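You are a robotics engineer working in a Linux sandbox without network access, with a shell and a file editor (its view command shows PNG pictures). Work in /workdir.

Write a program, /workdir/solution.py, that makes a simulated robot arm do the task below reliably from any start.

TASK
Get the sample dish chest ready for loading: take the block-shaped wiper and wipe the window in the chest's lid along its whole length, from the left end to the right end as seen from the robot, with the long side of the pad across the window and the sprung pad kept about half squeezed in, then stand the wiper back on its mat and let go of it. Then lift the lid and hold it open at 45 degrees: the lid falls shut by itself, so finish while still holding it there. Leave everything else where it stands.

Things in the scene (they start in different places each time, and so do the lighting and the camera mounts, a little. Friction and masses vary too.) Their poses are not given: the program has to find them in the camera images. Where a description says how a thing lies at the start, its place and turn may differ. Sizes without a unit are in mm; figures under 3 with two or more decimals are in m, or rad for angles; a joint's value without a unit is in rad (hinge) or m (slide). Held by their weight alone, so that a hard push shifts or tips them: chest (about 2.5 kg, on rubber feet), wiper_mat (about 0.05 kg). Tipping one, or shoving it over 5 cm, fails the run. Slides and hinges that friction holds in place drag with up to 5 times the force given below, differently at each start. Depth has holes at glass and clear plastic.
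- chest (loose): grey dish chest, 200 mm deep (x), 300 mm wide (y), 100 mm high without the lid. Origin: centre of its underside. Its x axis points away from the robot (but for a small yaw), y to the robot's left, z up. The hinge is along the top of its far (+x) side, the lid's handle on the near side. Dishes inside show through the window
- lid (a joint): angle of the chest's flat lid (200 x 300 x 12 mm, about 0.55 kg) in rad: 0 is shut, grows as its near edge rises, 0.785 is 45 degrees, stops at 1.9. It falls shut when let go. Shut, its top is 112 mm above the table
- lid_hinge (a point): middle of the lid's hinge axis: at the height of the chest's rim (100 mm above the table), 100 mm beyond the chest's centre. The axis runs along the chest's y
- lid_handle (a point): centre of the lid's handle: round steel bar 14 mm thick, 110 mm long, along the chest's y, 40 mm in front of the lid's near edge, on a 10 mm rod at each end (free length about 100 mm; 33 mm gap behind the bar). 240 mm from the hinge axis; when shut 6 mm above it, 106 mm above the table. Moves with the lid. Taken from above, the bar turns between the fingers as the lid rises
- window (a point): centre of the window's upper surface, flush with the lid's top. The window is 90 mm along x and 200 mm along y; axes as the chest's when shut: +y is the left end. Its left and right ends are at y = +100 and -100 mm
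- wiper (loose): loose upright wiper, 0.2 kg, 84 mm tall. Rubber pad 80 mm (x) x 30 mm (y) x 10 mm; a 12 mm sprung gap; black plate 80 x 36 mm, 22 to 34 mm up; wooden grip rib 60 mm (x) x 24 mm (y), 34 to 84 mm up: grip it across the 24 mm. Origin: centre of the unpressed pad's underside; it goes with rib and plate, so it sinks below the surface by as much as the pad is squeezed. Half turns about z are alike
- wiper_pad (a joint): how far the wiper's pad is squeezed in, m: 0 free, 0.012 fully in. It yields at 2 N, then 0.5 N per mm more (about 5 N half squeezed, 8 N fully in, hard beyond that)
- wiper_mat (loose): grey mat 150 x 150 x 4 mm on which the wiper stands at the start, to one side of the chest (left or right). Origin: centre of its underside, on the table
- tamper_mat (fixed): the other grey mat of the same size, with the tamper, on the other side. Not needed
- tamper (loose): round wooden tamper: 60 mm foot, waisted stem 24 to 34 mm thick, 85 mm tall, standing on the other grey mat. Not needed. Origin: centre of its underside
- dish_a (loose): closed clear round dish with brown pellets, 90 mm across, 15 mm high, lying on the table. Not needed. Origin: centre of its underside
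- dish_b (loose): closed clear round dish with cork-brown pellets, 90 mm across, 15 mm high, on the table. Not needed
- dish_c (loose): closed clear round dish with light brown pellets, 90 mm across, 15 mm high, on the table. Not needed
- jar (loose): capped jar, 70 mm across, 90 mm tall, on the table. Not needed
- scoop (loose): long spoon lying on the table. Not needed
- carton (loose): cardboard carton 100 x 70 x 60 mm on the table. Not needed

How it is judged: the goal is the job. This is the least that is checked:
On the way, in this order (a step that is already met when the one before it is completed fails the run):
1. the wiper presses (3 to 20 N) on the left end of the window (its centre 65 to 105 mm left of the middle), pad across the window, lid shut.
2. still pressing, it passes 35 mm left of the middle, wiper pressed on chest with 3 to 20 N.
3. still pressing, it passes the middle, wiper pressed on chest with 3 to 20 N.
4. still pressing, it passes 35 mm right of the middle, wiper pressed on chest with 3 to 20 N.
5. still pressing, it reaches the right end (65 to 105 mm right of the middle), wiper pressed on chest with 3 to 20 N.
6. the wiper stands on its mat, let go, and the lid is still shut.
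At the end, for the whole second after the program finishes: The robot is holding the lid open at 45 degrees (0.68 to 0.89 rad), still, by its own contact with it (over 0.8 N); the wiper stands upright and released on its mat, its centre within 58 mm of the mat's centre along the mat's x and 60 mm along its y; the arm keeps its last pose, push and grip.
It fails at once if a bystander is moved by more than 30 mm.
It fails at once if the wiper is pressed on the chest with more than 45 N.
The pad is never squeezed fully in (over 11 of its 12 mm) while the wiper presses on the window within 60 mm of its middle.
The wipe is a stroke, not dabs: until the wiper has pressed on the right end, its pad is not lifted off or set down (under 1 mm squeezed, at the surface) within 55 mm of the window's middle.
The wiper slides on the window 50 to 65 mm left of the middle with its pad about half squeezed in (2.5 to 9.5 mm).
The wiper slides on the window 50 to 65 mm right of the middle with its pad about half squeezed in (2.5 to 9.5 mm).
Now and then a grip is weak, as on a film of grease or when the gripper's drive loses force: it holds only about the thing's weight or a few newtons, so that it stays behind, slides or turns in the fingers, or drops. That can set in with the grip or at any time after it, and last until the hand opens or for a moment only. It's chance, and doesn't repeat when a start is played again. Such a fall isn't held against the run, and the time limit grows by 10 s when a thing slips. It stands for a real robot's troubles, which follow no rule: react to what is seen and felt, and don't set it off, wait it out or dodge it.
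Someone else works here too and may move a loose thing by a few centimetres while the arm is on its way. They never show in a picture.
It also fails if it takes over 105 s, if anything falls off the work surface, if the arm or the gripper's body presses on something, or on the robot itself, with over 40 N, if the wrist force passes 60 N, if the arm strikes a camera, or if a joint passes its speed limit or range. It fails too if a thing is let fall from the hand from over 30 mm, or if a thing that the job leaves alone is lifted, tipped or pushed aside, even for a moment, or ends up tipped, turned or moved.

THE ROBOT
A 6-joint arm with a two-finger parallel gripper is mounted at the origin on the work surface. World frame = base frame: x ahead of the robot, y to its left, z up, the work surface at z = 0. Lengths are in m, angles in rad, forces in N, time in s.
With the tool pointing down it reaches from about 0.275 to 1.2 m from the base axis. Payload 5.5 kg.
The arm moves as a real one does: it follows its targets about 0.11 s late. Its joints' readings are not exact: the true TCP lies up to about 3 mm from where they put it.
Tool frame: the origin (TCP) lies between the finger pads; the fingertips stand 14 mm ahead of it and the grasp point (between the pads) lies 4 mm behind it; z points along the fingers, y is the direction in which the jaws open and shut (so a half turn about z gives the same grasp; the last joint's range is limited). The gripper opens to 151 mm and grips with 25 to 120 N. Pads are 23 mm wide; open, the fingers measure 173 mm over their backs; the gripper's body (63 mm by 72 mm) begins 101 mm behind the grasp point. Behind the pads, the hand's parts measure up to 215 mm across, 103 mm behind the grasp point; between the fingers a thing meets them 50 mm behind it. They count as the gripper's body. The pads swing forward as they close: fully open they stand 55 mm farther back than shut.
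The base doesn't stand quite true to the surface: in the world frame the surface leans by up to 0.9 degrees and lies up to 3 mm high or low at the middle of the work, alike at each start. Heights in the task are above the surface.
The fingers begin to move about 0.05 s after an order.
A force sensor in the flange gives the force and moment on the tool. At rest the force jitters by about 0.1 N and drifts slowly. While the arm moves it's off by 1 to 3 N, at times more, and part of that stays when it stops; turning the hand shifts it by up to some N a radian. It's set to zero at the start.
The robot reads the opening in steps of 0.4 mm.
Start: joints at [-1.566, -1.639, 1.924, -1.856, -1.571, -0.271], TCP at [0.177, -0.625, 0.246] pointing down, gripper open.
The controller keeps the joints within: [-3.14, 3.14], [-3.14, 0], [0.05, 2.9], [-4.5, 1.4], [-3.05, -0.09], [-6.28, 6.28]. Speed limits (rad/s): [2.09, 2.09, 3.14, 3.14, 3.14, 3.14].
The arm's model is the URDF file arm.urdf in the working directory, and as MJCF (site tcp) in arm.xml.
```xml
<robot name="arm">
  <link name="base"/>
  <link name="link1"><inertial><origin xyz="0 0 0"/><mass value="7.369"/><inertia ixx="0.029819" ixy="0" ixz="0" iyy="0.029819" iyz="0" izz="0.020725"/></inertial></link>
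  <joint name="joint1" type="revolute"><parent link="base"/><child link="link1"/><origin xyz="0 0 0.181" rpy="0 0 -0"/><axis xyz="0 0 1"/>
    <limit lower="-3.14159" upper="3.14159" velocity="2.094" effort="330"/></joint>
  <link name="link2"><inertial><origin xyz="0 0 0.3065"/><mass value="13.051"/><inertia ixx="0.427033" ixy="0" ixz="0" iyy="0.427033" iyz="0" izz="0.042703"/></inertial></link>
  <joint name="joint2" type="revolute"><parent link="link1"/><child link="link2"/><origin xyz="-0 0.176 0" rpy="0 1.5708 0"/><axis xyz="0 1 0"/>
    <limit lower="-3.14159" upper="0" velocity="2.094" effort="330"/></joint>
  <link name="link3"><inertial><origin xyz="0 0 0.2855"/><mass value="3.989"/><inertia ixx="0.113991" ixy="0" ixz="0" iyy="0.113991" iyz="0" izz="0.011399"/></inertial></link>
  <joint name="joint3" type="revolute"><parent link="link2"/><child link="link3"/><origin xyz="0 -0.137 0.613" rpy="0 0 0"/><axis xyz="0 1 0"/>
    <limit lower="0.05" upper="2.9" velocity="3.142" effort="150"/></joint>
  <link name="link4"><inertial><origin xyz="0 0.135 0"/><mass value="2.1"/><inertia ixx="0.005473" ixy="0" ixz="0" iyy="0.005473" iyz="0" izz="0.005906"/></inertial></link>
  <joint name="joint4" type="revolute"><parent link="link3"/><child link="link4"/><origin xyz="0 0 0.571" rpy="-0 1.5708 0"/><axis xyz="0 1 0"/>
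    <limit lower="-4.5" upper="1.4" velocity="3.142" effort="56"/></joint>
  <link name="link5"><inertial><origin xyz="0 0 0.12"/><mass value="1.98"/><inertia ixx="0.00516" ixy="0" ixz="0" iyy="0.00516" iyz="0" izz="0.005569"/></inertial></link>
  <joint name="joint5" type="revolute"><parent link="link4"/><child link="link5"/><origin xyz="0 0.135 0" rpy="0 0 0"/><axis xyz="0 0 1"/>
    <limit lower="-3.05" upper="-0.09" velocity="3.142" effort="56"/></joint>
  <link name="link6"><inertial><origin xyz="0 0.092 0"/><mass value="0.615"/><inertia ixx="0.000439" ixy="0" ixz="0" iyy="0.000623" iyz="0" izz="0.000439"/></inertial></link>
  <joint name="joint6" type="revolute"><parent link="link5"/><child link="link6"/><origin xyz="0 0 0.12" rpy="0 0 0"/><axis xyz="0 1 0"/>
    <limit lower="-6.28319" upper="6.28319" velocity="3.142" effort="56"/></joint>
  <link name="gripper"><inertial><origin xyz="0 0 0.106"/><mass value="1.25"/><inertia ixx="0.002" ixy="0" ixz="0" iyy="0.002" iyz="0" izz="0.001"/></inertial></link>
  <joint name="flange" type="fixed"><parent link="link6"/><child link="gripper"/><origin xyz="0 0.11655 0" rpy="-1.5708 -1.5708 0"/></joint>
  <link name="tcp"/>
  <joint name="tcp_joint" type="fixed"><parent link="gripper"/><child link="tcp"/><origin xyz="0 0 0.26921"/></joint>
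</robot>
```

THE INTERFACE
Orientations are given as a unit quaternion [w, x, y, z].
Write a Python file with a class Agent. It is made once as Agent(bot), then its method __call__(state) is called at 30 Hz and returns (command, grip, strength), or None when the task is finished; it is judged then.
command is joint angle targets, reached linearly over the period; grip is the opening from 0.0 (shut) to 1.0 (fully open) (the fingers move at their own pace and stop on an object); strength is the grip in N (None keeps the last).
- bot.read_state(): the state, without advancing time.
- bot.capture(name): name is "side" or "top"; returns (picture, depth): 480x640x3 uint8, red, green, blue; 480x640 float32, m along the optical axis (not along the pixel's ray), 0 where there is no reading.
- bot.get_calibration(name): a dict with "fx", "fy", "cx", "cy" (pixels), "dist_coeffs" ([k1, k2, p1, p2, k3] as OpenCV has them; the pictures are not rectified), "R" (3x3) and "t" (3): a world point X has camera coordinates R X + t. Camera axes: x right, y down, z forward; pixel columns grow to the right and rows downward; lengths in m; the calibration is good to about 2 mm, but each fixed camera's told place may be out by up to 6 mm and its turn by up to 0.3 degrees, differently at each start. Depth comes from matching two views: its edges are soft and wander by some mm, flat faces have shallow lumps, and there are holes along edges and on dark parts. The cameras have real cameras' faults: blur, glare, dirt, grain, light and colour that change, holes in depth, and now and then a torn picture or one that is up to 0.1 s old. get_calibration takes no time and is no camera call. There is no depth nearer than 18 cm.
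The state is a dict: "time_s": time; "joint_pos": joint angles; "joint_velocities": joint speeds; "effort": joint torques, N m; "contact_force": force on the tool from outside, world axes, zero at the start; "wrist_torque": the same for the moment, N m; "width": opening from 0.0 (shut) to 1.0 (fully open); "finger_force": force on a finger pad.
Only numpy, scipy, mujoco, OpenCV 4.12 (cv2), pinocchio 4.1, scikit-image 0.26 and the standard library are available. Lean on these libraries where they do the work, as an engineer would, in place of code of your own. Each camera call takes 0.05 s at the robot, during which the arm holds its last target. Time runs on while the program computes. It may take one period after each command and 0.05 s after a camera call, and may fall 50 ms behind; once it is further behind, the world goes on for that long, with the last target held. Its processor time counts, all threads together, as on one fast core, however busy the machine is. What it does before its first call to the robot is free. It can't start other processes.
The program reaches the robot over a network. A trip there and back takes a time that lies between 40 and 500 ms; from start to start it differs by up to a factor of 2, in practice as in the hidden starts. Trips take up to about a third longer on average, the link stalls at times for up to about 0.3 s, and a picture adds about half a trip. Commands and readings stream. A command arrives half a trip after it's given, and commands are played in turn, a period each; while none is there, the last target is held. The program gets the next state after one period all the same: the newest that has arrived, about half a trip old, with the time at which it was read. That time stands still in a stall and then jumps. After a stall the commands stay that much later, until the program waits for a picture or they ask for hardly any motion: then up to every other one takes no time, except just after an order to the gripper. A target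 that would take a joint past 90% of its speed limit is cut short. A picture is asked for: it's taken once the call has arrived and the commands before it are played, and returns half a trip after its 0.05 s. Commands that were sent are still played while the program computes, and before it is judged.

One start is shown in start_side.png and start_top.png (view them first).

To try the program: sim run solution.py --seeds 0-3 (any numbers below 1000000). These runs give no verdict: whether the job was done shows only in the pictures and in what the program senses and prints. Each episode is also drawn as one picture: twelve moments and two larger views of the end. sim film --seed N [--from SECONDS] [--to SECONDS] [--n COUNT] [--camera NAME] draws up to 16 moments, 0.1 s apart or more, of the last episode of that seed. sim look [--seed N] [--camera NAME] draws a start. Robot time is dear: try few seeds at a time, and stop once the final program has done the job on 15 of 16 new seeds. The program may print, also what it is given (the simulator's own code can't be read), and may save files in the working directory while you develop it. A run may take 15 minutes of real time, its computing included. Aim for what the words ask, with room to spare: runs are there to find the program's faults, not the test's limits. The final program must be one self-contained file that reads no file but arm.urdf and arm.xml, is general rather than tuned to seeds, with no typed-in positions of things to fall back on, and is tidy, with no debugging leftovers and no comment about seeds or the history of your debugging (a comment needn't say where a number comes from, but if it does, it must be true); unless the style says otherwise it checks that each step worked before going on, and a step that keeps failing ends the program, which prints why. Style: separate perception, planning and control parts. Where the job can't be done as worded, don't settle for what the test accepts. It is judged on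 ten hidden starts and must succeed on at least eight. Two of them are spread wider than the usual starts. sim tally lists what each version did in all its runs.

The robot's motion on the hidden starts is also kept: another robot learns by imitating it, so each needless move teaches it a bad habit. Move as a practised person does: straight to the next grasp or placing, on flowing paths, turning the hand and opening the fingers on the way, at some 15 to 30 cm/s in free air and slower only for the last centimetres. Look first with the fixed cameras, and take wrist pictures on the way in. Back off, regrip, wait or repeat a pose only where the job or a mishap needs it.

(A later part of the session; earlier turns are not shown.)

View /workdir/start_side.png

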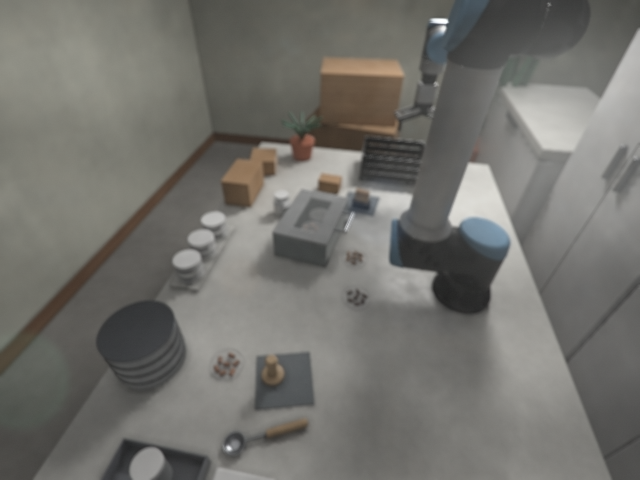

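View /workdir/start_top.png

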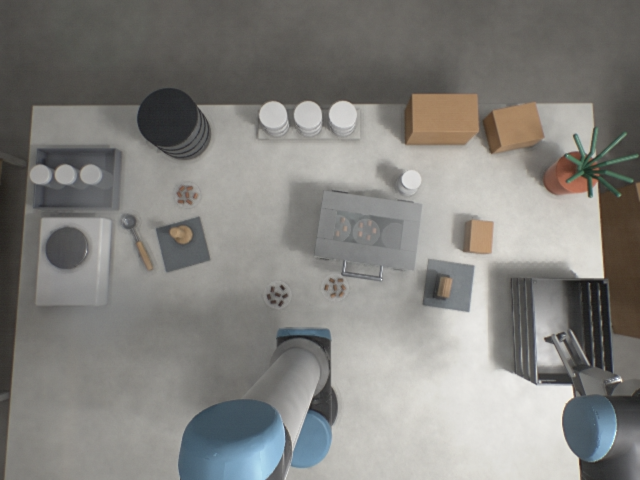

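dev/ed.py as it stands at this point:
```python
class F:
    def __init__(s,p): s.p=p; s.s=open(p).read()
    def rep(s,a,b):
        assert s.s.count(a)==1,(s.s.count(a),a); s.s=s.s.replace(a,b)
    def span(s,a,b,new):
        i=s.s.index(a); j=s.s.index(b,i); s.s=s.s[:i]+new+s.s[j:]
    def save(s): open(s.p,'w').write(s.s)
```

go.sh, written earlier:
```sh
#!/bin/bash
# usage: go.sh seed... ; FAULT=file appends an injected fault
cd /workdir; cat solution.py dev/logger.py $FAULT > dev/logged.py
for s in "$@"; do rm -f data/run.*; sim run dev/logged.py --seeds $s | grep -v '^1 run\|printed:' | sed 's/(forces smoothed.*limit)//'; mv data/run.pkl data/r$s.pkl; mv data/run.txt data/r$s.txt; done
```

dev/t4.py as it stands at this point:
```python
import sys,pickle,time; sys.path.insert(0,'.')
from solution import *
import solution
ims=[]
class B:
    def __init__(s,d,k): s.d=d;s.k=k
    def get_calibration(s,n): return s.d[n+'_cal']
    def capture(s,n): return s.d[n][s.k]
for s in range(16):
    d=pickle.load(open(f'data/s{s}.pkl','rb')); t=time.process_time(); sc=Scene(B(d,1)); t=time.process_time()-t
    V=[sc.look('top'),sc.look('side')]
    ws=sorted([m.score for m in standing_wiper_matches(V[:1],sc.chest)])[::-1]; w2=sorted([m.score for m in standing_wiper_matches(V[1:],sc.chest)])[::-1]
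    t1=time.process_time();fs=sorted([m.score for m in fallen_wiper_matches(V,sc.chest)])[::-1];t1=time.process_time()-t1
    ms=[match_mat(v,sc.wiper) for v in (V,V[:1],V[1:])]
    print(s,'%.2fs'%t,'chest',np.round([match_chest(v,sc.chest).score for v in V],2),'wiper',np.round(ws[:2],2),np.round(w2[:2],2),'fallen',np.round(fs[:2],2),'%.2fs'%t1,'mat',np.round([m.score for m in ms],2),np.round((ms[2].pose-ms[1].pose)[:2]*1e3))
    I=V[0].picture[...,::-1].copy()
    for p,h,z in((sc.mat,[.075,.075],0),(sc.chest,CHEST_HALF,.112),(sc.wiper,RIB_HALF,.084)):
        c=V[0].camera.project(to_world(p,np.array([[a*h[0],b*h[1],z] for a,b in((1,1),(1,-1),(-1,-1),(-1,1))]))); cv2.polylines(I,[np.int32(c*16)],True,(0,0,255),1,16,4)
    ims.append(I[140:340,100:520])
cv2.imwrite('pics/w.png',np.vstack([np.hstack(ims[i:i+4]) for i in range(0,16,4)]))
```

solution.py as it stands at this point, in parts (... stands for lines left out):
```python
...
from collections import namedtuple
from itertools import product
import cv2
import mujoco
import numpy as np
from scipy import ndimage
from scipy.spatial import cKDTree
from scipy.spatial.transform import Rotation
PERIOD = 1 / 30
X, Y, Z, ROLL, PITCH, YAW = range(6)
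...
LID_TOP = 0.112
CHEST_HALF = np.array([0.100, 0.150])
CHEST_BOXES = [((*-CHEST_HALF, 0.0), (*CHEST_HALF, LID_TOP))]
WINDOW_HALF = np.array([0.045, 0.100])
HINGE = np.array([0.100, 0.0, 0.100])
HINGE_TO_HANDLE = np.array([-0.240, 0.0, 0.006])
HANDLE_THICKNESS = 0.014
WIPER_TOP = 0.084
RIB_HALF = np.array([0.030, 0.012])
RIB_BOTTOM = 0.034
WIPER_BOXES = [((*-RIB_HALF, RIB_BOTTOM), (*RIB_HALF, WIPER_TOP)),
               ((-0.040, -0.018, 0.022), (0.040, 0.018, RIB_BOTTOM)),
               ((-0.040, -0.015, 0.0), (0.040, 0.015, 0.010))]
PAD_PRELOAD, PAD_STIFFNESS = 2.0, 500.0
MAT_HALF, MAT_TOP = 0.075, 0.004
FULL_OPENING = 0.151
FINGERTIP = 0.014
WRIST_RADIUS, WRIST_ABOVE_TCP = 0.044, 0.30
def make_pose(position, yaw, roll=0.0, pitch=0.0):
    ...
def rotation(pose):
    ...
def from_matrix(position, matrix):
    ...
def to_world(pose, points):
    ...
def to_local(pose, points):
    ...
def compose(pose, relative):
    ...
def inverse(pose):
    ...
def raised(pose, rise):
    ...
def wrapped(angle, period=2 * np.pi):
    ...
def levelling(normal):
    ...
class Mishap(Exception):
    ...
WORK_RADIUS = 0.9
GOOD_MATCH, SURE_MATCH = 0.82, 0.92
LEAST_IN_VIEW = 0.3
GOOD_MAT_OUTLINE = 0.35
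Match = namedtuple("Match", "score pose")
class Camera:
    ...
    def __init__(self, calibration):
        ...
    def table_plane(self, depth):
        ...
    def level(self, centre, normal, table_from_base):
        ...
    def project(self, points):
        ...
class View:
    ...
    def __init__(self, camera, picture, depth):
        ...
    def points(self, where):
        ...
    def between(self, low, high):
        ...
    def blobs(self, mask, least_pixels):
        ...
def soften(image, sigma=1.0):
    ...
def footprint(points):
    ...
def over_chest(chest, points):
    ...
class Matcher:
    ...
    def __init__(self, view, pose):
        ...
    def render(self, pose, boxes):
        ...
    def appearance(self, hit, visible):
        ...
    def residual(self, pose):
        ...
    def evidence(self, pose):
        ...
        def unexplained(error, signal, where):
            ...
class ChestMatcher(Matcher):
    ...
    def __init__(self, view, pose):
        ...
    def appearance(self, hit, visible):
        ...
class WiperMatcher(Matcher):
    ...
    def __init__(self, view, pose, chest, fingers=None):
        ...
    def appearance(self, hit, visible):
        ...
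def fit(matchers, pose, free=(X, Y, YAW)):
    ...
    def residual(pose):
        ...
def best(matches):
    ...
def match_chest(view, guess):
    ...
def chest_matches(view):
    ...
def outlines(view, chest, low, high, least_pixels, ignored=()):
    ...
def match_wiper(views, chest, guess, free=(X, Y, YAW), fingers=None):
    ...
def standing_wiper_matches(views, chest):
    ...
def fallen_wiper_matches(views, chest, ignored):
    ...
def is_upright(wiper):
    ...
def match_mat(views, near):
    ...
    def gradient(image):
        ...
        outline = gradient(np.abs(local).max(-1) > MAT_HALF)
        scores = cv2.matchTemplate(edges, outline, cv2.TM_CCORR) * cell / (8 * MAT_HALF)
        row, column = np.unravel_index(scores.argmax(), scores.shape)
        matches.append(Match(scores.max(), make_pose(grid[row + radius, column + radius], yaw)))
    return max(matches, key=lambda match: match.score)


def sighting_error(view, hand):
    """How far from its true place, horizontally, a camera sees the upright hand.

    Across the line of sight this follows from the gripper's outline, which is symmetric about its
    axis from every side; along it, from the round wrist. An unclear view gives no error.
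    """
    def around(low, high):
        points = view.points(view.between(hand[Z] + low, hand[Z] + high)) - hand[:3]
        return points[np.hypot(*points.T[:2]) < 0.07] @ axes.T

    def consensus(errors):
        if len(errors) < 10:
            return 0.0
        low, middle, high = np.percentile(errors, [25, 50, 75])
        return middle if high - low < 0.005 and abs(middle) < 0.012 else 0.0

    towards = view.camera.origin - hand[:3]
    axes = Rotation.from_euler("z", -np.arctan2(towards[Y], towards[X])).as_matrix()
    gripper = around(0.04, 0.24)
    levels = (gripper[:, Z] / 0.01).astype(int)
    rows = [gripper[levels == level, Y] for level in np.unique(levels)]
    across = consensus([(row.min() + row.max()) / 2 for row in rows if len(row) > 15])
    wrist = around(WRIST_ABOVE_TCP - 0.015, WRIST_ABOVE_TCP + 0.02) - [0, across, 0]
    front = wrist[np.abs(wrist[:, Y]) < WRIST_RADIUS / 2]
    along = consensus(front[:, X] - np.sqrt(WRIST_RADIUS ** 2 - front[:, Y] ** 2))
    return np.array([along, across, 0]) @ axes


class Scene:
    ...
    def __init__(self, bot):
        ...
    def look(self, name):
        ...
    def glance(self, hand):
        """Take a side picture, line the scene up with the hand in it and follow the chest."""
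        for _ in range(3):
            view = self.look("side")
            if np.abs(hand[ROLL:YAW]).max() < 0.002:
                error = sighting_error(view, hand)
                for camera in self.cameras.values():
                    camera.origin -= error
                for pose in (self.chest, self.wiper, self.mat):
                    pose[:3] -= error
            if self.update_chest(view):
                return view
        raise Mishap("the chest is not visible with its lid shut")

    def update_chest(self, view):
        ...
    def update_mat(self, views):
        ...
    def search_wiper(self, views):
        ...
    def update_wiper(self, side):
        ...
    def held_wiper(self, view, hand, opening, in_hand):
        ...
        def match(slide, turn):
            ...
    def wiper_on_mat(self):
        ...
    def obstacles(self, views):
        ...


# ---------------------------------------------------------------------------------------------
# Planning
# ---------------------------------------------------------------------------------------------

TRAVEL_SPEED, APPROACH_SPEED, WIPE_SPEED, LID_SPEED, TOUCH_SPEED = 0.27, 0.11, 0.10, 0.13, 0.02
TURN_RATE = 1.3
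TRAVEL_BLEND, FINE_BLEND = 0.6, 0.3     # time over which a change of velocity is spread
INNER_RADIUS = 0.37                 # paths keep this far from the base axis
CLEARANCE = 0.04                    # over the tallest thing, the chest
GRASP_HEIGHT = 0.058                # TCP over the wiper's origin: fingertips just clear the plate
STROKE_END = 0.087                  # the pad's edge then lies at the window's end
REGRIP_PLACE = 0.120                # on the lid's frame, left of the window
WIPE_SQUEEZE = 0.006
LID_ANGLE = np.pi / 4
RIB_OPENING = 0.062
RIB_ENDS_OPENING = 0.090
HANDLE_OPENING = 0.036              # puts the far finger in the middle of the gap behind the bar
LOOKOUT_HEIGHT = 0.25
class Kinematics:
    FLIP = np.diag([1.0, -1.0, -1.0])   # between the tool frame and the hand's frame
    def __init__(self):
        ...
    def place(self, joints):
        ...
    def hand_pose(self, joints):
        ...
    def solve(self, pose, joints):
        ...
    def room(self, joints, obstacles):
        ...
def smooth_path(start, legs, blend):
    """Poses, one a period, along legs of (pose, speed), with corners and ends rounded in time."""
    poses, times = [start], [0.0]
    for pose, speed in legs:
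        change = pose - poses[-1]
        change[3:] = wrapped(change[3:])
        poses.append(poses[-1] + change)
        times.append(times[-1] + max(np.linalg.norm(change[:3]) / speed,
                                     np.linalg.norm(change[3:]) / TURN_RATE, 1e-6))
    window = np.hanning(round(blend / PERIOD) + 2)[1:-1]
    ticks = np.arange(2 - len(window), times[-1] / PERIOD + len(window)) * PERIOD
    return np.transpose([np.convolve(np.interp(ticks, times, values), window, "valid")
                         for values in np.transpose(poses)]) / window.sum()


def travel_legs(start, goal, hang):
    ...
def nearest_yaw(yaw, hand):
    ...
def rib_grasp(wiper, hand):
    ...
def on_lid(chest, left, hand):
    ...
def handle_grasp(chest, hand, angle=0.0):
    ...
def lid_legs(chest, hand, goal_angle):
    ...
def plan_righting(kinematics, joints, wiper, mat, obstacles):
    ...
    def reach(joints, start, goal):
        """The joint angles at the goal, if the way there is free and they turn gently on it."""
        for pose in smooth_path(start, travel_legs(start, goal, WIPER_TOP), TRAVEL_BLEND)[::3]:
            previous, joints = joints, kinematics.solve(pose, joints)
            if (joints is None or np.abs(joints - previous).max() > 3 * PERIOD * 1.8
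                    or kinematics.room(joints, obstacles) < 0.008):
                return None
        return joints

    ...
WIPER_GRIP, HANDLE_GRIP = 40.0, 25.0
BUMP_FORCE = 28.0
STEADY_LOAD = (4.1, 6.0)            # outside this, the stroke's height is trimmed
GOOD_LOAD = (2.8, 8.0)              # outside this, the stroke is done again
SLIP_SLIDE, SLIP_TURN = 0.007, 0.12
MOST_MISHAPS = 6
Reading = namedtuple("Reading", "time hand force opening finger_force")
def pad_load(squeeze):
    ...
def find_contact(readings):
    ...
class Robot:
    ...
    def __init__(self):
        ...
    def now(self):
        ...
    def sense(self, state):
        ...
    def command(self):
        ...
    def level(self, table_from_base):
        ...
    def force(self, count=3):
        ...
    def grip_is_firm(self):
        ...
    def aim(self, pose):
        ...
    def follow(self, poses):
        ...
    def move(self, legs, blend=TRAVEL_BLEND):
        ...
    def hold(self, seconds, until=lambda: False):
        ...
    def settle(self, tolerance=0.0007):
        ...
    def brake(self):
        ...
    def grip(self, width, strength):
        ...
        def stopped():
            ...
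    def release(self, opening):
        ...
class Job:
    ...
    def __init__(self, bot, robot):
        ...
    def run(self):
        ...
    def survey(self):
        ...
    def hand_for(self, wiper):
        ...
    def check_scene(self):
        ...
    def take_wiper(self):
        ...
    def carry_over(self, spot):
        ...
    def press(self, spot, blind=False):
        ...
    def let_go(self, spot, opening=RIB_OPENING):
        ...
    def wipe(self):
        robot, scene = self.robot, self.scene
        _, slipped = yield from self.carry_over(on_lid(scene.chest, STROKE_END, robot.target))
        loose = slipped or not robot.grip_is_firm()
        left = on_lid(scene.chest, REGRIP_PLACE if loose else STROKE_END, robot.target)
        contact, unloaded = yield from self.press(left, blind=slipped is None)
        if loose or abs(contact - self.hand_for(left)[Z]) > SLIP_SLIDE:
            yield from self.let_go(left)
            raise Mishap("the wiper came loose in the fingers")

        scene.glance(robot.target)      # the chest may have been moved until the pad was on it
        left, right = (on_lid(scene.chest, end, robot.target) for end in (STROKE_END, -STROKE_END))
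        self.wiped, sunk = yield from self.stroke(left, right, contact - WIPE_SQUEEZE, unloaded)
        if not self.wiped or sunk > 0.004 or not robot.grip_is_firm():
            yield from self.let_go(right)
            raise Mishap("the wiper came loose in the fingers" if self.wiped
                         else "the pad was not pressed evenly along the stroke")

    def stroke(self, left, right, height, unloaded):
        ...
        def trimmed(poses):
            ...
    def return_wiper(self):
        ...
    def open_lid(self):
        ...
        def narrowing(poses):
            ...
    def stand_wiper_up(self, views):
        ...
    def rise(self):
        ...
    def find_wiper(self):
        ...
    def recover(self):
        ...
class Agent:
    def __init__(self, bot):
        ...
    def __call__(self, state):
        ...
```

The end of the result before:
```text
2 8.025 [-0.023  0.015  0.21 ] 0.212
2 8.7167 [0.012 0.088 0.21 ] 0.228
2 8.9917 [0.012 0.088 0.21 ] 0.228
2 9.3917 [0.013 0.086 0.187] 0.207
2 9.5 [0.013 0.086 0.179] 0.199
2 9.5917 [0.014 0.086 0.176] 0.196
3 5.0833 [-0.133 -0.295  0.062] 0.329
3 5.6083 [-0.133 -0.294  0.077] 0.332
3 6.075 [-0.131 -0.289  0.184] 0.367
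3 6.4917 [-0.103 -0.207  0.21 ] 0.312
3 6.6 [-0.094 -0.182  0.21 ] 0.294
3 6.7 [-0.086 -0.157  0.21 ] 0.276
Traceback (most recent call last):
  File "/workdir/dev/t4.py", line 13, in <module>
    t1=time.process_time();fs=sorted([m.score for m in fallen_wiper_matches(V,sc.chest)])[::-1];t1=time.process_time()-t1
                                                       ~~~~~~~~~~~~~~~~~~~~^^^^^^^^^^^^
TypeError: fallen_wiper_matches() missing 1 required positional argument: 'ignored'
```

```bash
cd /workdir; sed -i 's/fallen_wiper_matches(V,sc.chest)/fallen_wiper_matches(V,sc.chest,sc.bystanders+[sc.wiper])/' dev/t4.py; OMP_NUM_THREADS=1 OPENBLAS_NUM_THREADS=1 python dev/t4.py | cut -c1-90; dev/go.sh 2 3 7 8 9 10
```

```text
0 0.26s chest [0.99 0.98] wiper [0.97 0.47] [0.95 0.67] fallen [] 0.03s mat [0.65 0.78 0.5
1 0.30s chest [0.99 0.99] wiper [0.97 0.7 ] [0.96 0.75] fallen [] 0.04s mat [0.64 0.69 0.6
2 0.30s chest [0.99 0.98] wiper [0.98 0.71] [0.97 0.69] fallen [] 0.04s mat [0.7  0.81 0.5
3 0.27s chest [0.99 0.99] wiper [0.97 0.43] [0.96 0.74] fallen [0.69 0.65] 0.18s mat [0.57
4 0.30s chest [0.99 0.98] wiper [0.98 0.73] [0.95 0.75] fallen [] 0.04s mat [0.64 0.76 0.5
5 0.25s chest [0.99 0.98] wiper [0.98 0.69] [0.98 0.57] fallen [] 0.04s mat [0.71 0.7  0.7
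6 0.25s chest [0.99 1.  ] wiper [0.98 0.31] [0.98 0.75] fallen [] 0.04s mat [0.72 0.67 0.7
7 0.32s chest [0.99 0.99] wiper [0.97 0.73] [0.95 0.69] fallen [] 0.03s mat [0.66 0.77 0.5
8 0.28s chest [0.99 1.  ] wiper [0.98 0.7 ] [0.97 0.57] fallen [] 0.04s mat [0.7  0.77 0.6
9 0.32s chest [0.99 1.  ] wiper [0.94 0.69] [0.98 0.77] fallen [] 0.04s mat [0.69 0.66 0.7
10 0.28s chest [0.99 0.98] wiper [0.98 0.69] [0.96 0.72] fallen [] 0.04s mat [0.71 0.77 0.
11 0.26s chest [0.99 0.98] wiper [0.96 0.67] [0.97 0.8 ] fallen [] 0.03s mat [0.65 0.63 0.
12 0.25s chest [0.99 0.98] wiper [0.97 0.7 ] [0.94 0.74] fallen [] 0.04s mat [0.67 0.77 0.
13 0.22s chest [0.99 0.98] wiper [0.97 0.55] [0.9  0.75] fallen [] 0.04s mat [0.62 0.69 0.
14 0.30s chest [0.99 1.  ] wiper [0.97 0.66] [0.99 0.8 ] fallen [] 0.04s mat [0.78 0.8  0.
15 0.26s chest [0.99 0.98] wiper [0.97 0.56] [0.98 0.71] fallen [0.54] 0.11s mat [0.78 0.7
seed 2: ran (26.96 s, 0.68 s of it while the program computed)
  peaks : {'wrist_N': 20.29, 'joint_speed': 0.43}; upsets: ['chest was moved 19 mm at 9.5 s']
    Done: the window is wiped, the wiper is back and the lid is held open.
    AUDIT lid 0.783 wiper True True [2.6 4.9] stroke y [ 93.1 -86.8] z [164.6 164.6] Fz [2.6 3.3 3.8] endF [-8.2  0.4  3.1] pics 7
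seed 2 drawn, picture: /workdir/pics/film_25_2.png
seed 3: ran (26.45 s, 1.01 s of it while the program computed)
  peaks : {'wrist_N': 17.71, 'joint_speed': 0.44}; upsets: ['chest was moved 25 mm at 6.6 s']
    Done: the window is wiped, the wiper is back and the lid is held open.
    AUDIT lid 0.789 wiper True True [6.3 4.7] stroke y [ 88.6 -86.8] z [167.5 167.6] Fz [1.2 1.8 2.5] endF [-10.5  -5.4   6.3] pics 8
seed 3 drawn, picture: /workdir/pics/film_26_3.png
seed 7: ran (27.76 s, 0.62 s of it while the program computed)
  peaks : {'wrist_N': 8.49, 'joint_speed': 0.34}
    Done: the window is wiped, the wiper is back and the lid is held open.
    AUDIT lid 0.776 wiper True True [1.3 7.8] stroke y [ 89.4 -86.7] z [164.9 165. ] Fz [2.5 2.9 3.4] endF [-4.5 -5.1 -0.2] pics 7
seed 7 drawn, picture: /workdir/pics/film_27_7.png
seed 8: ran (28.83 s, 0.68 s of it while the program computed)
  peaks : {'wrist_N': 17.56, 'joint_speed': 0.42}; upsets: ['chest was moved 16 mm at 10.7 s']
    Done: the window is wiped, the wiper is back and the lid is held open.
    AUDIT lid 0.793 wiper True True [1. 4.] stroke y [ 72.9 -86.8] z [165.1 165.2] Fz [2.6 3.1 3.6] endF [-8.  -1.3  2.2] pics 7
seed 8 drawn, picture: /workdir/pics/film_28_8.png
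seed 9: ran (28.56 s, 0.76 s of it while the program computed)
  peaks : {'wrist_N': 11.62, 'joint_speed': 0.51}; upsets: ['chest was moved 22 mm at 10.7 s']
    Done: the window is wiped, the wiper is back and the lid is held open.
    AUDIT lid 0.781 wiper True True [1.7 1.6] stroke y [ 95.5 -86.8] z [165.7 165.7] Fz [2.4 2.8 3.3] endF [-6.6 -1.4  1.6] pics 7
seed 9 drawn, picture: /workdir/pics/film_29_9.png
seed 10: ran (25.57 s, 0.57 s of it while the program computed)
  peaks : {'wrist_N': 16.31, 'joint_speed': 0.48}
    Done: the window is wiped, the wiper is back and the lid is held open.
    AUDIT lid 0.785 wiper True True [ 0.3 -0.3] stroke y [ 87.8 -86.8] z [164.9 165. ] Fz [2.3 3.2 3.7] endF [-6.4  4.5  3.1] pics 7
seed 10 drawn, picture: /workdir/pics/film_30_10.png
```

```bash
cd /workdir; cat > dev/ups.py <<'E'
import pickle,numpy as np,sys,re
for a in sys.argv[1:]:
    s,t=a.split(':'); t=float(t)
    r=pickle.load(open(f'/workdir/data/r{s}.pkl','rb')); c=np.array(re.findall(r'\] \[(.*)\]',open(f'/workdir/data/r{s}.txt').read())[0].split()[:3],float)/1e3
    T=np.array([l[1]['time_s'] for l in r['log']]); P=np.array([l[2][:3] for l in r['log']])-c; d=np.linalg.norm(P,axis=1); i=abs(T-t).argmin()
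    print(s,P[i].round(3),d[i].round(3),'min before',d[:i-3].min().round(3),'looks',[round(p[3]['time_s'],1) for p in r['pics']])
E
python dev/ups.py 2:9.5 3:6.6 8:10.7 9:10.7; grep -h 'sighting\|held_w' data/r{7,8,9,10}.txt | paste - - - - - - - | sed 's/(0...s)//g;s/sighting_error//g;s/  */ /g'
sed -i "s/^STROKE_END = .*/STROKE_END = 0.094                  # the pad then overlaps the window's end/" solution.py
cat > dev/f_drop.py <<'E'

# Test fault: the fingers open for a moment while the wiper is carried.
_L=Agent
class Agent(_L):
    n=0
    def fault(s,st,r):
        if s.tag.startswith(WHERE): s.n+=1
        if AT<s.n<=AT+LEN: return r[0],0.2,r[2]
        return r
E
(cat dev/f_drop.py; echo "WHERE,AT,LEN='wipe/carry_over',27,4") > dev/f1.py; FAULT=dev/f1.py dev/go.sh 7; cat data/r7.txt
```

```text
2 [0.006 0.085 0.178] 0.197 min before 0.208 looks [0.4, 0.8, 3.9, 8.7, 10.5, 16.0, 20.7, 24.8, 25.3]
3 [-0.1  -0.19  0.21] 0.3 min before 0.325 looks [0.3, 0.7, 3.6, 8.1, 10.0, 14.9, 19.6, 20.0, 24.3, 24.6]
8 [-0.011  0.087  0.176] 0.196 min before 0.203 looks [0.3, 0.8, 5.9, 9.8, 11.7, 17.6, 22.3, 26.7, 27.1]
9 [-0.015  0.081  0.181] 0.199 min before 0.209 looks [0.3, 0.5, 5.8, 10.0, 11.6, 17.9, 22.7, 26.6, 26.8]
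 [ 4.1 -3. 0. ] 	 [-4. 3.3 0. ] 	 held_wiper [ 5.5 -0. -58.4 0. 0.5 -0. ] 	 [2.1 1.7 0. ] 	 [-0.9 -1.4 0. ] 	 held_wiper [ 12.4 0. -55.6 -0. -4.7 -0. ] 	 [1.8 1.3 0. ] 
 [-0.3 -2.1 0. ] 	 [0.5 0.1 0. ] 	 held_wiper [ 0.1 0. -57.9 -0. 1.1 -0. ] 	 [ 0.8 -2.2 0. ] 	 [0.2 0.2 0. ] 	 held_wiper [ -1.5 0. -59.7 0. -0.2 0. ] 	 [-1.7 -0.6 0. ] 
 [2.8 4.2 0. ] 	 [2.7 1.7 0. ] 	 held_wiper [ -1.7 -0. -58.5 -0. -0.3 -0. ] 	 [-1.4 -0.7 0. ] 	 [-0.7 -0.6 0. ] 	 held_wiper [ -1.4 0. -61.2 -0. 0.2 -0. ] 	 [2.9 0.6 0. ] 
 [ 1.2 -0.8 0. ] 	 [1.9 2.2 0. ] 	 held_wiper [ 3.9 -0. -58. -0. -0.6 0. ] 	 [-0.1 0.1 0. ] 	 [-0.5 -1.6 0. ] 	 held_wiper [ 0.8 0. -60.6 -0. 2.8 -0. ] 	 [-1. 0.5 0. ] 
seed 7: ran (34.81 s, 0.99 s of it while the program computed)
  peaks : {'wrist_N': 7.48, 'joint_speed': 0.33}
    At 6.8 s the grip slipped off.
    Done: the window is wiped, the wiper is back and the lid is held open.
    AUDIT lid 0.775 wiper True True [-0.3 -0.2] stroke y [ 95.1 -93.7] z [170.4 170.5] Fz [2.2 2.8 3.5] endF [-3.3 -3.5 -0.5] pics 10
seed 7 drawn, picture: /workdir/pics/film_31_7.png
0.4  top
0.9  side
  best ['0.99'] [586.6 -29.9   0.    0.    0.   -5.9]
  best ['0.99'] [594.6 -26.4   0.    0.    0.   -6.1]
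  best ['0.97', '0.42', '0.30'] [ 460.9 -399.3    4.     0.     0.   111.6]
  match_mat ('0.66', ([ 427.9, -423.3,    4. ,    0. ,    0. ,   12. ])) (0.07s)
3.8 take_wiper/move side
  sighting_error [ 3.3 -3.4  0. ] (0.00s)
  best ['0.99'] [587.2 -24.7   0.    0.    0.   -5.9]
  best ['0.94'] [ 459.2 -395.3    4.     0.     0.   113.2]
8.2 recover/rise/move top
8.7 recover/rise/move side
  best ['0.99'] [587.5 -24.7   0.    0.    0.   -6. ]
  best ['0.94', '0.94', '0.61'] [ 496.1 -326.     4.     0.     0.   136.6]
  match_mat ('0.40', ([ 424.6, -423. ,    4. ,    0. ,    0. ,   12. ])) (0.07s)
10.9 take_wiper/move side
  sighting_error [-1.5  0.2  0. ] (0.00s)
  best ['0.98'] [588.6 -24.7   0.    0.    0.   -5.9]
  best ['0.94'] [ 499.7 -327.8    4.     0.     0.   127.1]
15.8 wipe/carry_over/move side
  sighting_error [-1.5  3.4  0. ] (0.00s)
  best ['0.98'] [590.3 -28.7   0.    0.    0.   -5.9]
  best ['0.94'] [598.   68.9 148.9   0.    2.9  -5.9]
  held_wiper [ -0.3   0.  -61.1  -0.    2.9   0. ] (0.01s)
  find_contact ((176.2), (-1.92)) (0.00s)
17.6 wipe/press/settle side
  sighting_error [1.2 1.1 0. ] (0.00s)
  best ['0.96'] [589.1 -29.7   0.    0.    0.   -5.9]
23.1 return_wiper/carry_over/move side
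  sighting_error [ 1.3 -1.6  0. ] (0.00s)
  best ['0.99'] [588.  -27.7   0.    0.    0.   -6. ]
  best ['0.95'] [ 426.  -427.2   41.     0.     4.1  -52.7]
  held_wiper [ -0.6  -0.  -61.   -0.    4.1   0. ] (0.02s)
  match_mat ('0.53', ([ 425.1, -420. ,    4. ,    0. ,    0. ,    9. ])) (0.06s)
  find_contact ((69.1), (-2.06)) (0.00s)
28.3 open_lid side
  sighting_error [0.7 2.5 0. ] (0.00s)
  best ['0.98'] [587.2 -30.4   0.    0.    0.   -6.1]
  best ['0.96'] [ 423.7 -429.     4.     0.     0.   -59.9]
32.6 audit top
33.0 audit side
  best ['0.97', '0.97', '0.61'] [ 424.1 -425.9    4.     0.     0.   125.7]
  match_mat ('0.65', ([ 424.4, -425.6,    4. ,    0. ,    0. ,   12. ])) (0.07s)
```

```bash
cd /workdir; cat > dev/edit3.py <<'E'
from ed import F
f=F('solution.py')
f.rep("abs(contact - self.hand_for(left)[Z]) > SLIP_SLIDE:","abs(contact - self.hand_for(left)[Z]) > 1.5 * SLIP_SLIDE:")
f.save()
E
PYTHONPATH=dev python dev/edit3.py
(cat dev/f_drop.py; echo "WHERE,AT,LEN='wipe/carry_over',33,5") > dev/f1.py; FAULT=dev/f1.py dev/go.sh 14; tail -n +11 data/r14.txt
```

```text
seed 14: ran (22.61 s, 2.24 s of it while the program computed)
  peaks : {'wrist_N': 3.41, 'joint_speed': 0.37}
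    At 9.6 s the grip slipped off.
    At 10.5 s there is no room to stand the fallen wiper up.
    At 12.7 s there is no room to stand the fallen wiper up.
    At 14.7 s there is no room to stand the fallen wiper up.
    At 16.7 s there is no room to stand the fallen wiper up.
    At 18.7 s there is no room to stand the fallen wiper up.
    Giving up after 6 mishaps.
    Traceback (most recent call last):
      File "/workdir/dev/logged.py", line 1122, in __call__
        try: s.audit(st)
             ~~~~~~~^^^^
      File "/workdir/dev/logged.py", line 1108, in audit
        S=[(to_local(s.wc,h[:3]),t['contact_force'][2]) for tag,t,h,_,_ in s.log if abs(h[2]-s.wz)<.003]
                                                                                             ^^^^
    AttributeError: 'Agent' object has no attribute 'wz'
seed 14 drawn, picture: /workdir/pics/film_32_14.png
11.0 recover/rise/move top
11.4 recover/rise/move side
  best ['0.99'] [559.7  74.    0.    0.    0.    8.5]
  best ['0.97', '0.70', '0.66'] [420.6 373.8  22.1  92.5   0.  196. ]
  match_mat ('0.31', ([372. , 440.7,   4. ,   0. ,   0. ,   9. ])) (0.07s)
13.2 recover/rise/move top
13.6 recover/rise/move side
  best ['0.98'] [559.9  73.7   0.    0.    0.    8.1]
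  best ['0.97', '0.69', '0.56'] [420.6 373.5  22.   92.9   0.  196. ]
  match_mat ('0.31', ([372. , 440.7,   4. ,   0. ,   0. ,   9. ])) (0.07s)
15.2 recover/rise/move top
15.6 recover/rise/move side
  best ['0.98'] [559.8  74.    0.    0.    0.    8.2]
  best ['0.97', '0.69', '0.52'] [421.  373.4  22.6  93.5   0.  196.1]
  match_mat ('0.32', ([372. , 440.7,   4. ,   0. ,   0. ,   9. ])) (0.07s)
17.1 recover/rise/move top
17.6 recover/rise/move side
  best ['0.99'] [559.5  73.9   0.    0.    0.    8.3]
  best ['0.97', '0.70', '0.70'] [420.6 373.3  21.3  92.6   0.  196. ]
  match_mat ('0.31', ([372. , 440.7,   4. ,   0. ,   0. ,   9. ])) (0.07s)
19.2 recover/rise/move top
19.6 recover/rise/move side
  best ['0.99'] [560.   73.9   0.    0.    0.    8. ]
  best ['0.97', '0.73', '0.60'] [420.9 373.5  22.9  93.6   0.  196.2]
  match_mat ('0.32', ([372. , 440.7,   4. ,   0. ,   0. ,   9. ])) (0.08s)
20.3 audit top
20.8 audit side
  best ['0.97', '0.72', '0.50'] [420.8 373.6  23.6  94.    0.  196.2]
  match_mat ('0.32', ([372. , 440.7,   4. ,   0. ,   0. ,   9. ])) (0.07s)
```

```bash
cd /workdir; cp data/r14.pkl data/fall14.pkl; cat > dev/t6.py <<'E'
import sys,pickle,time; sys.path.insert(0,'.')
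from solution import *
np.set_printoptions(precision=2,suppress=True,linewidth=200)
class B:
    def __init__(s,r): s.r=r
    def get_calibration(s,n): return s.r['cal'][n]
    def capture(s,n): return s.r['pics'][n=='side'][2]
r=pickle.load(open('data/fall14.pkl','rb')); sc=Scene(B(r))
V=[View(sc.cameras[p[1]],*p[2]) for p in r['pics'][3:5]]; q=r['pics'][4][3]['joint_pos']
t=time.process_time(); sc.search_wiper(V); print(time.process_time()-t,sc.wiper,sc.mat)
K=Kinematics(); K.table_from_base=sc.table_from_base
room=K.room; solve=K.solve; last=[0,0]
def r2(j,o):
    x=room(j,o)
    if x<.008: print('room',x,last[0],room(j,cKDTree([[9,9,9]])))
    return x
def s2(p,j):
    x=solve(p,j); last[0]=p
    if x is None or abs(x-j).max()>.18: print('ik',p,j,x)
    return x
K.room=r2;K.solve=s2
try: print(plan_righting(K,q,sc.wiper,sc.mat,sc.obstacles(V)))
except Mishap as e: print(e)
cv2.imwrite('pics/w.png',np.hstack([v.picture[...,::-1] for v in V]))
E
python dev/t6.py
```

View /workdir/pics/w.png

```text
0.3518729599999999 [0.42 0.38 0.02 1.62 0.   3.42] [0.37 0.44 0.   0.   0.   0.16]
ik [ 0.49  0.26  0.25  0.    0.21 -3.37] [ 0.18 -1.89  2.16 -1.99 -1.62  3.43] [ 0.26 -1.9   2.19 -2.05 -1.68  3.61]
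ik [ 0.49  0.27  0.25  0.    0.15 -3.39] [ 0.18 -1.86  2.13 -1.94 -1.61  3.45] [ 0.25 -1.87  2.15 -1.98 -1.65  3.64]
ik [ 0.49  0.28  0.25  0.    0.34 -3.44] [ 0.26 -1.92  2.22 -2.11 -1.69  3.58] [ 0.35 -1.92  2.24 -2.17 -1.78  3.77]
ik [ 0.49  0.27  0.25  0.    0.08 -3.41] [ 0.17 -1.84  2.1  -1.89 -1.6   3.46] [ 0.23 -1.84  2.11 -1.91 -1.62  3.64]
there is no room to stand the fallen wiper up
```

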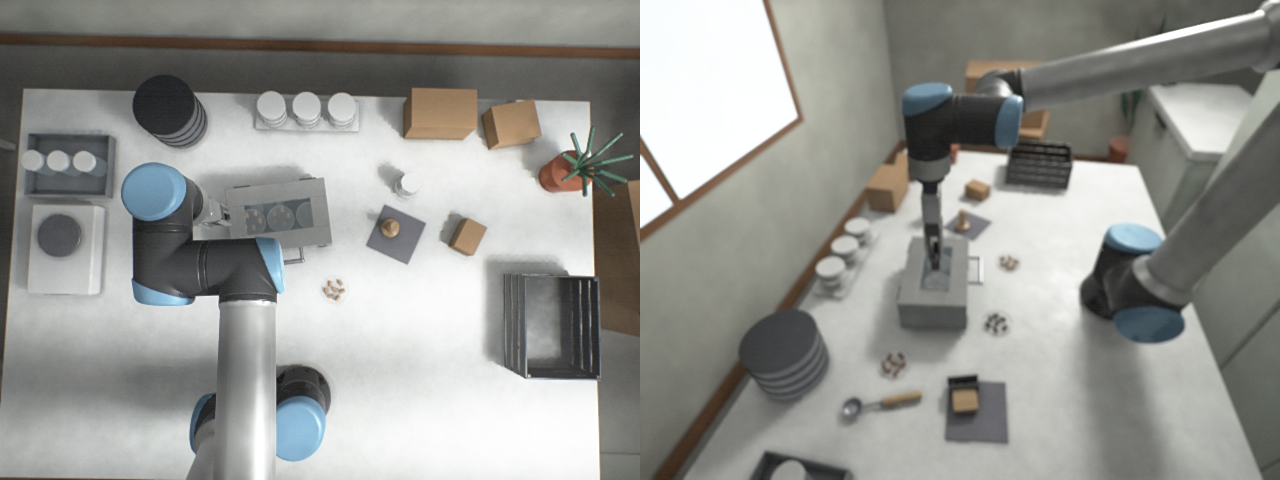

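```bash
cd /workdir; cat > dev/edit4.py <<'E'
from ed import F
f=F('solution.py')
f.rep("TURN_RATE = 1.3\n","TURN_RATES = np.array([0.7, 0.7, 1.3])\nJOINT_SPEEDS = 0.8 * np.array([2.09, 2.09, 3.14, 3.14, 3.14, 3.14])\n")
f.rep("np.linalg.norm(change[3:]) / TURN_RATE, 1e-6","np.linalg.norm(change[3:] / TURN_RATES), 1e-6")
f.rep("np.abs(joints - previous).max() > 3 * PERIOD * 1.8","np.any(np.abs(joints - previous) > 3 * PERIOD * JOINT_SPEEDS)")
f.save()
E
PYTHONPATH=dev python dev/edit4.py; python dev/t6.py
cat >> dev/t6.py <<'E'
K.room=room;K.solve=solve
ob=sc.obstacles(V)
for pos,mat in(((.42,.37,.022),sc.mat),((.35,.3,.018),sc.mat),((.5,.31,.018),sc.mat),((.56,.1,.13),sc.mat),((.42,-.17,.018),make_pose([.38,-.33,.004],0)),((.36,-.33,.018),make_pose([.38,-.33,.004],0))):
    out=[]
    for yaw in np.radians(np.arange(0,360,30)):
        t=time.process_time()
        try: g,s=plan_righting(K,q,make_pose(pos,yaw,roll=1.65),mat,ob); out.append('%3.0f'%abs(np.degrees(g[4])))
        except Mishap: out.append('---')
        out[-1]+='(%.1f)'%(time.process_time()-t)
    print(pos,*out)
E
OMP_NUM_THREADS=1 OPENBLAS_NUM_THREADS=1 python dev/t6.py | tail -6
```

```text
0.361287229 [0.42 0.38 0.02 1.62 0.   3.42] [0.37 0.44 0.   0.   0.   0.16]
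(array([ 0.4 ,  0.43,  0.02,  0.  ,  0.79, -4.43]), array([ 0.37,  0.44,  0.  ,  0.  ,  0.  , -2.86]))
(0.42, 0.37, 0.022)  30(0.1)  30(0.1)  45(0.0)  45(0.0)  45(0.1)  45(0.1)  45(0.0)  45(0.0)  45(0.0)  30(0.1)  30(0.0)  30(0.1)
(0.35, 0.3, 0.018)  45(0.0)  15(0.1)  15(0.1)  45(0.0)  45(0.1)  45(0.1)  45(0.0)  45(0.0)  45(0.0)  30(0.0)  15(0.2)  15(0.2)
(0.5, 0.31, 0.018) ---(0.1) ---(0.1) ---(0.0) ---(0.1)  45(0.1)  45(0.1)  45(0.0)  45(0.0)  45(0.0)  30(0.1) ---(0.0) ---(0.0)
(0.56, 0.1, 0.13)  45(0.0)  45(0.0)  45(0.0)  45(0.0)  45(0.1)  45(0.1)  45(0.0)  45(0.0)  45(0.0)  30(0.0)  45(0.0)  30(0.0)
(0.42, -0.17, 0.018)  45(0.0)  30(0.1)  15(0.1)  30(0.1) ---(0.1) ---(0.1) ---(0.1)  15(0.1)  15(0.1)  15(0.1)  30(0.0)  45(0.0)
(0.36, -0.33, 0.018)  45(0.0)  45(0.1)  45(0.1)  45(0.0)  45(0.0)  45(0.0)  45(0.0)  15(0.1)  15(0.1)  45(0.0)  45(0.0)  45(0.0)
```

```bash
cd /workdir; FAULT=dev/f1.py dev/go.sh 14; tail -n +11 data/r14.txt | grep -v sighting; sim film --seed 14 --from 11 --to 32 --n 12
```

```text
seed 14: ran (34.98 s, 1.09 s of it while the program computed)
  peaks : {'wrist_N': 5.08, 'joint_speed': 0.55}
    At 9.6 s the grip slipped off.
    At 32.4 s a pose is out of the arm's reach.
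    At 32.4 s a pose is out of the arm's reach.
    At 32.4 s a pose is out of the arm's reach.
    At 32.4 s a pose is out of the arm's reach.
    At 32.4 s a pose is out of the arm's reach.
    Giving up after 6 mishaps.
    Traceback (most recent call last):
      File "/workdir/dev/logged.py", line 1123, in __call__
        try: s.audit(st)
             ~~~~~~~^^^^
      File "/workdir/dev/logged.py", line 1109, in audit
        S=[(to_local(s.wc,h[:3]),t['contact_force'][2]) for tag,t,h,_,_ in s.log if abs(h[2]-s.wz)<.003]
                                                                                             ^^^^
    AttributeError: 'Agent' object has no attribute 'wz'
seed 14 drawn, picture: /workdir/pics/film_33_14.png
11.0 recover/rise/move top
11.4 recover/rise/move side
  best ['0.99'] [558.5  74.1   0.    0.    0.    8.2]
  best ['0.98', '0.70', '0.41'] [416.8 372.9  23.8  94.4   0.  196.3]
  match_mat ('0.32', ([370.3, 440.8,   4. ,   0. ,   0. ,   9. ])) (0.07s)
  find_contact (None, (-1.51)) (0.00s)
  find_contact (None, (-1.27)) (0.00s)
  find_contact (None, (-1.22)) (0.00s)
  find_contact (None, (-1.18)) (0.00s)
  find_contact (None, (-1.19)) (0.00s)
  find_contact (None, (-1.19)) (0.00s)
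  find_contact (None, (-1.21)) (0.00s)
  find_contact ((60.3), (-1.21)) (0.00s)
30.4 recover/rise/move top
30.9 recover/rise/move side
  best ['0.99'] [558.   74.8   0.    0.    0.    8.3]
  best ['0.98', '0.98', '0.58'] [370.  438.2   4.    0.    0.   17. ]
  match_mat ('0.66', ([370.3, 437.8,   4. ,   0. ,   0. ,   9. ])) (0.07s)
32.9 audit top
33.3 audit side
  best ['0.98', '0.69', '0.57'] [370.1 438.2   4.    0.    0.   18.5]
  match_mat ('0.56', ([370.3, 437.8,   4. ,   0. ,   0. ,   9. ])) (0.06s)
picture: /workdir/pics/part_0_14.png
```

View /workdir/pics/part_0_14.png

```bash
cd /workdir; python - <<'E'
import pickle,numpy as np
r=pickle.load(open('data/r14.pkl','rb'))
for l in r['log'][::40]+r['log'][-1:]: print(l[0],round(l[1]['time_s'],1),l[1]['joint_pos'].round(2),round(l[1]['width']*151))
E
```

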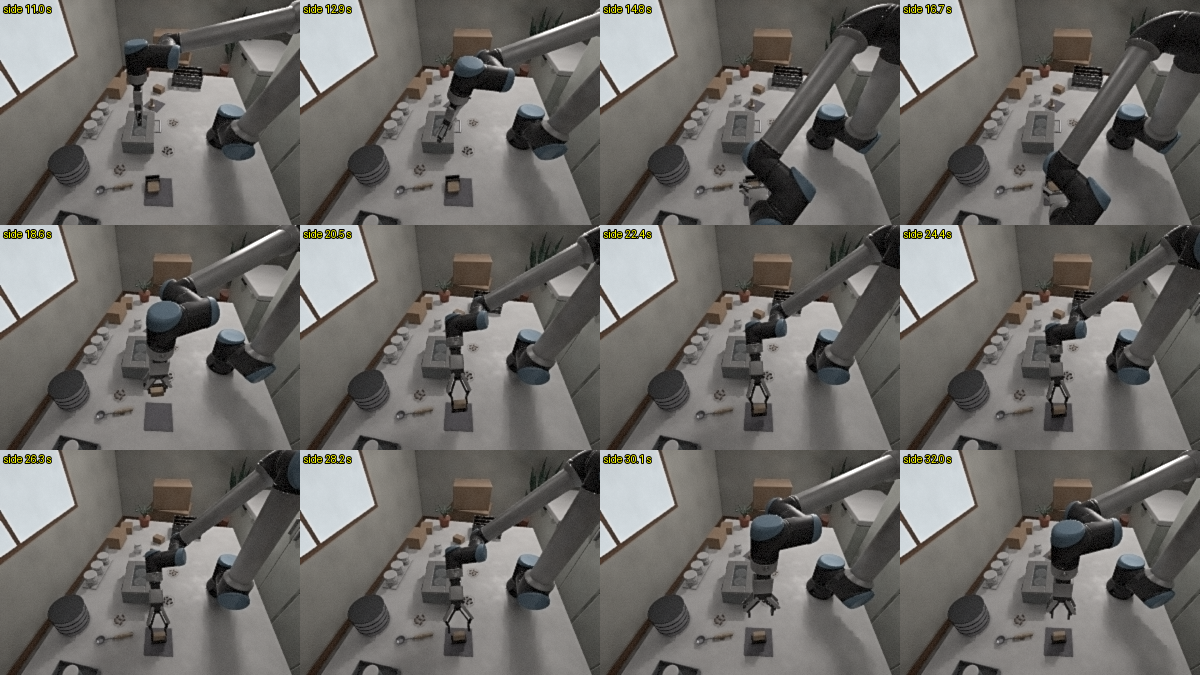

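```text
take_wiper/move 0.0 [-1.57 -1.64  1.92 -1.86 -1.57 -0.27] 151
take_wiper/move 2.4 [-1.41 -1.87  2.13 -1.83 -1.57  0.12] 62
take_wiper/move 3.7 [-0.82 -2.19  2.35 -1.73 -1.57  1.19] 62
take_wiper/move 5.0 [ 0.17 -2.    2.31 -1.89 -1.58  2.66] 62
take_wiper/move 6.8 [ 0.56 -1.69  2.21 -2.09 -1.58  3.31] 62
wipe/carry_over/move 8.1 [ 0.56 -1.63  2.28 -2.22 -1.58  3.31] 23
wipe/carry_over/move 9.4 [ 0.37 -1.81  2.13 -1.9  -1.58  3.2 ] 30
recover/stand_wiper_up/move 11.9 [ 0.06 -1.81  2.06 -1.82 -1.58  3.02] 0
recover/stand_wiper_up/move 13.3 [ 0.59 -1.81  2.18 -2.09 -1.98  4.33] 90
recover/stand_wiper_up/move 14.6 [ 0.91 -1.29  1.89 -1.64 -2.19  5.51] 90
recover/stand_wiper_up/grip 16.0 [ 0.9  -1.19  1.95 -1.81 -2.19  5.51] 60
recover/stand_wiper_up/move 17.3 [ 0.91 -1.32  1.87 -1.58 -2.19  5.51] 59
recover/stand_wiper_up/move 18.6 [ 0.59 -1.73  2.02 -1.84 -1.64  5.02] 59
recover/stand_wiper_up/move 20.0 [-0.02 -1.88  2.31 -1.7  -0.8   4.28] 59
recover/stand_wiper_up/press 21.2 [-0.04 -1.7   2.47 -1.99 -0.77  4.24] 59
recover/stand_wiper_up/press 22.6 [-0.04 -1.67  2.48 -2.02 -0.77  4.23] 59
recover/stand_wiper_up/press 23.9 [-0.04 -1.66  2.49 -2.04 -0.77  4.23] 59
recover/stand_wiper_up/press 25.3 [-0.04 -1.64  2.49 -2.07 -0.77  4.23] 59
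recover/stand_wiper_up/press 26.6 [-0.04 -1.62  2.5  -2.1  -0.77  4.23] 59
recover/rise/move 28.0 [-0.04 -1.62  2.5  -2.1  -0.77  4.23] 90
recover/rise/move 29.3 [ 0.15 -1.91  2.22 -1.8  -1.03  4.56] 90
take_wiper/move 31.9 [ 0.56 -1.78  2.04 -1.84 -1.58  5.05] 62
 32.4 [ 0.57 -1.76  2.09 -1.91 -1.58  5.73] 62
```

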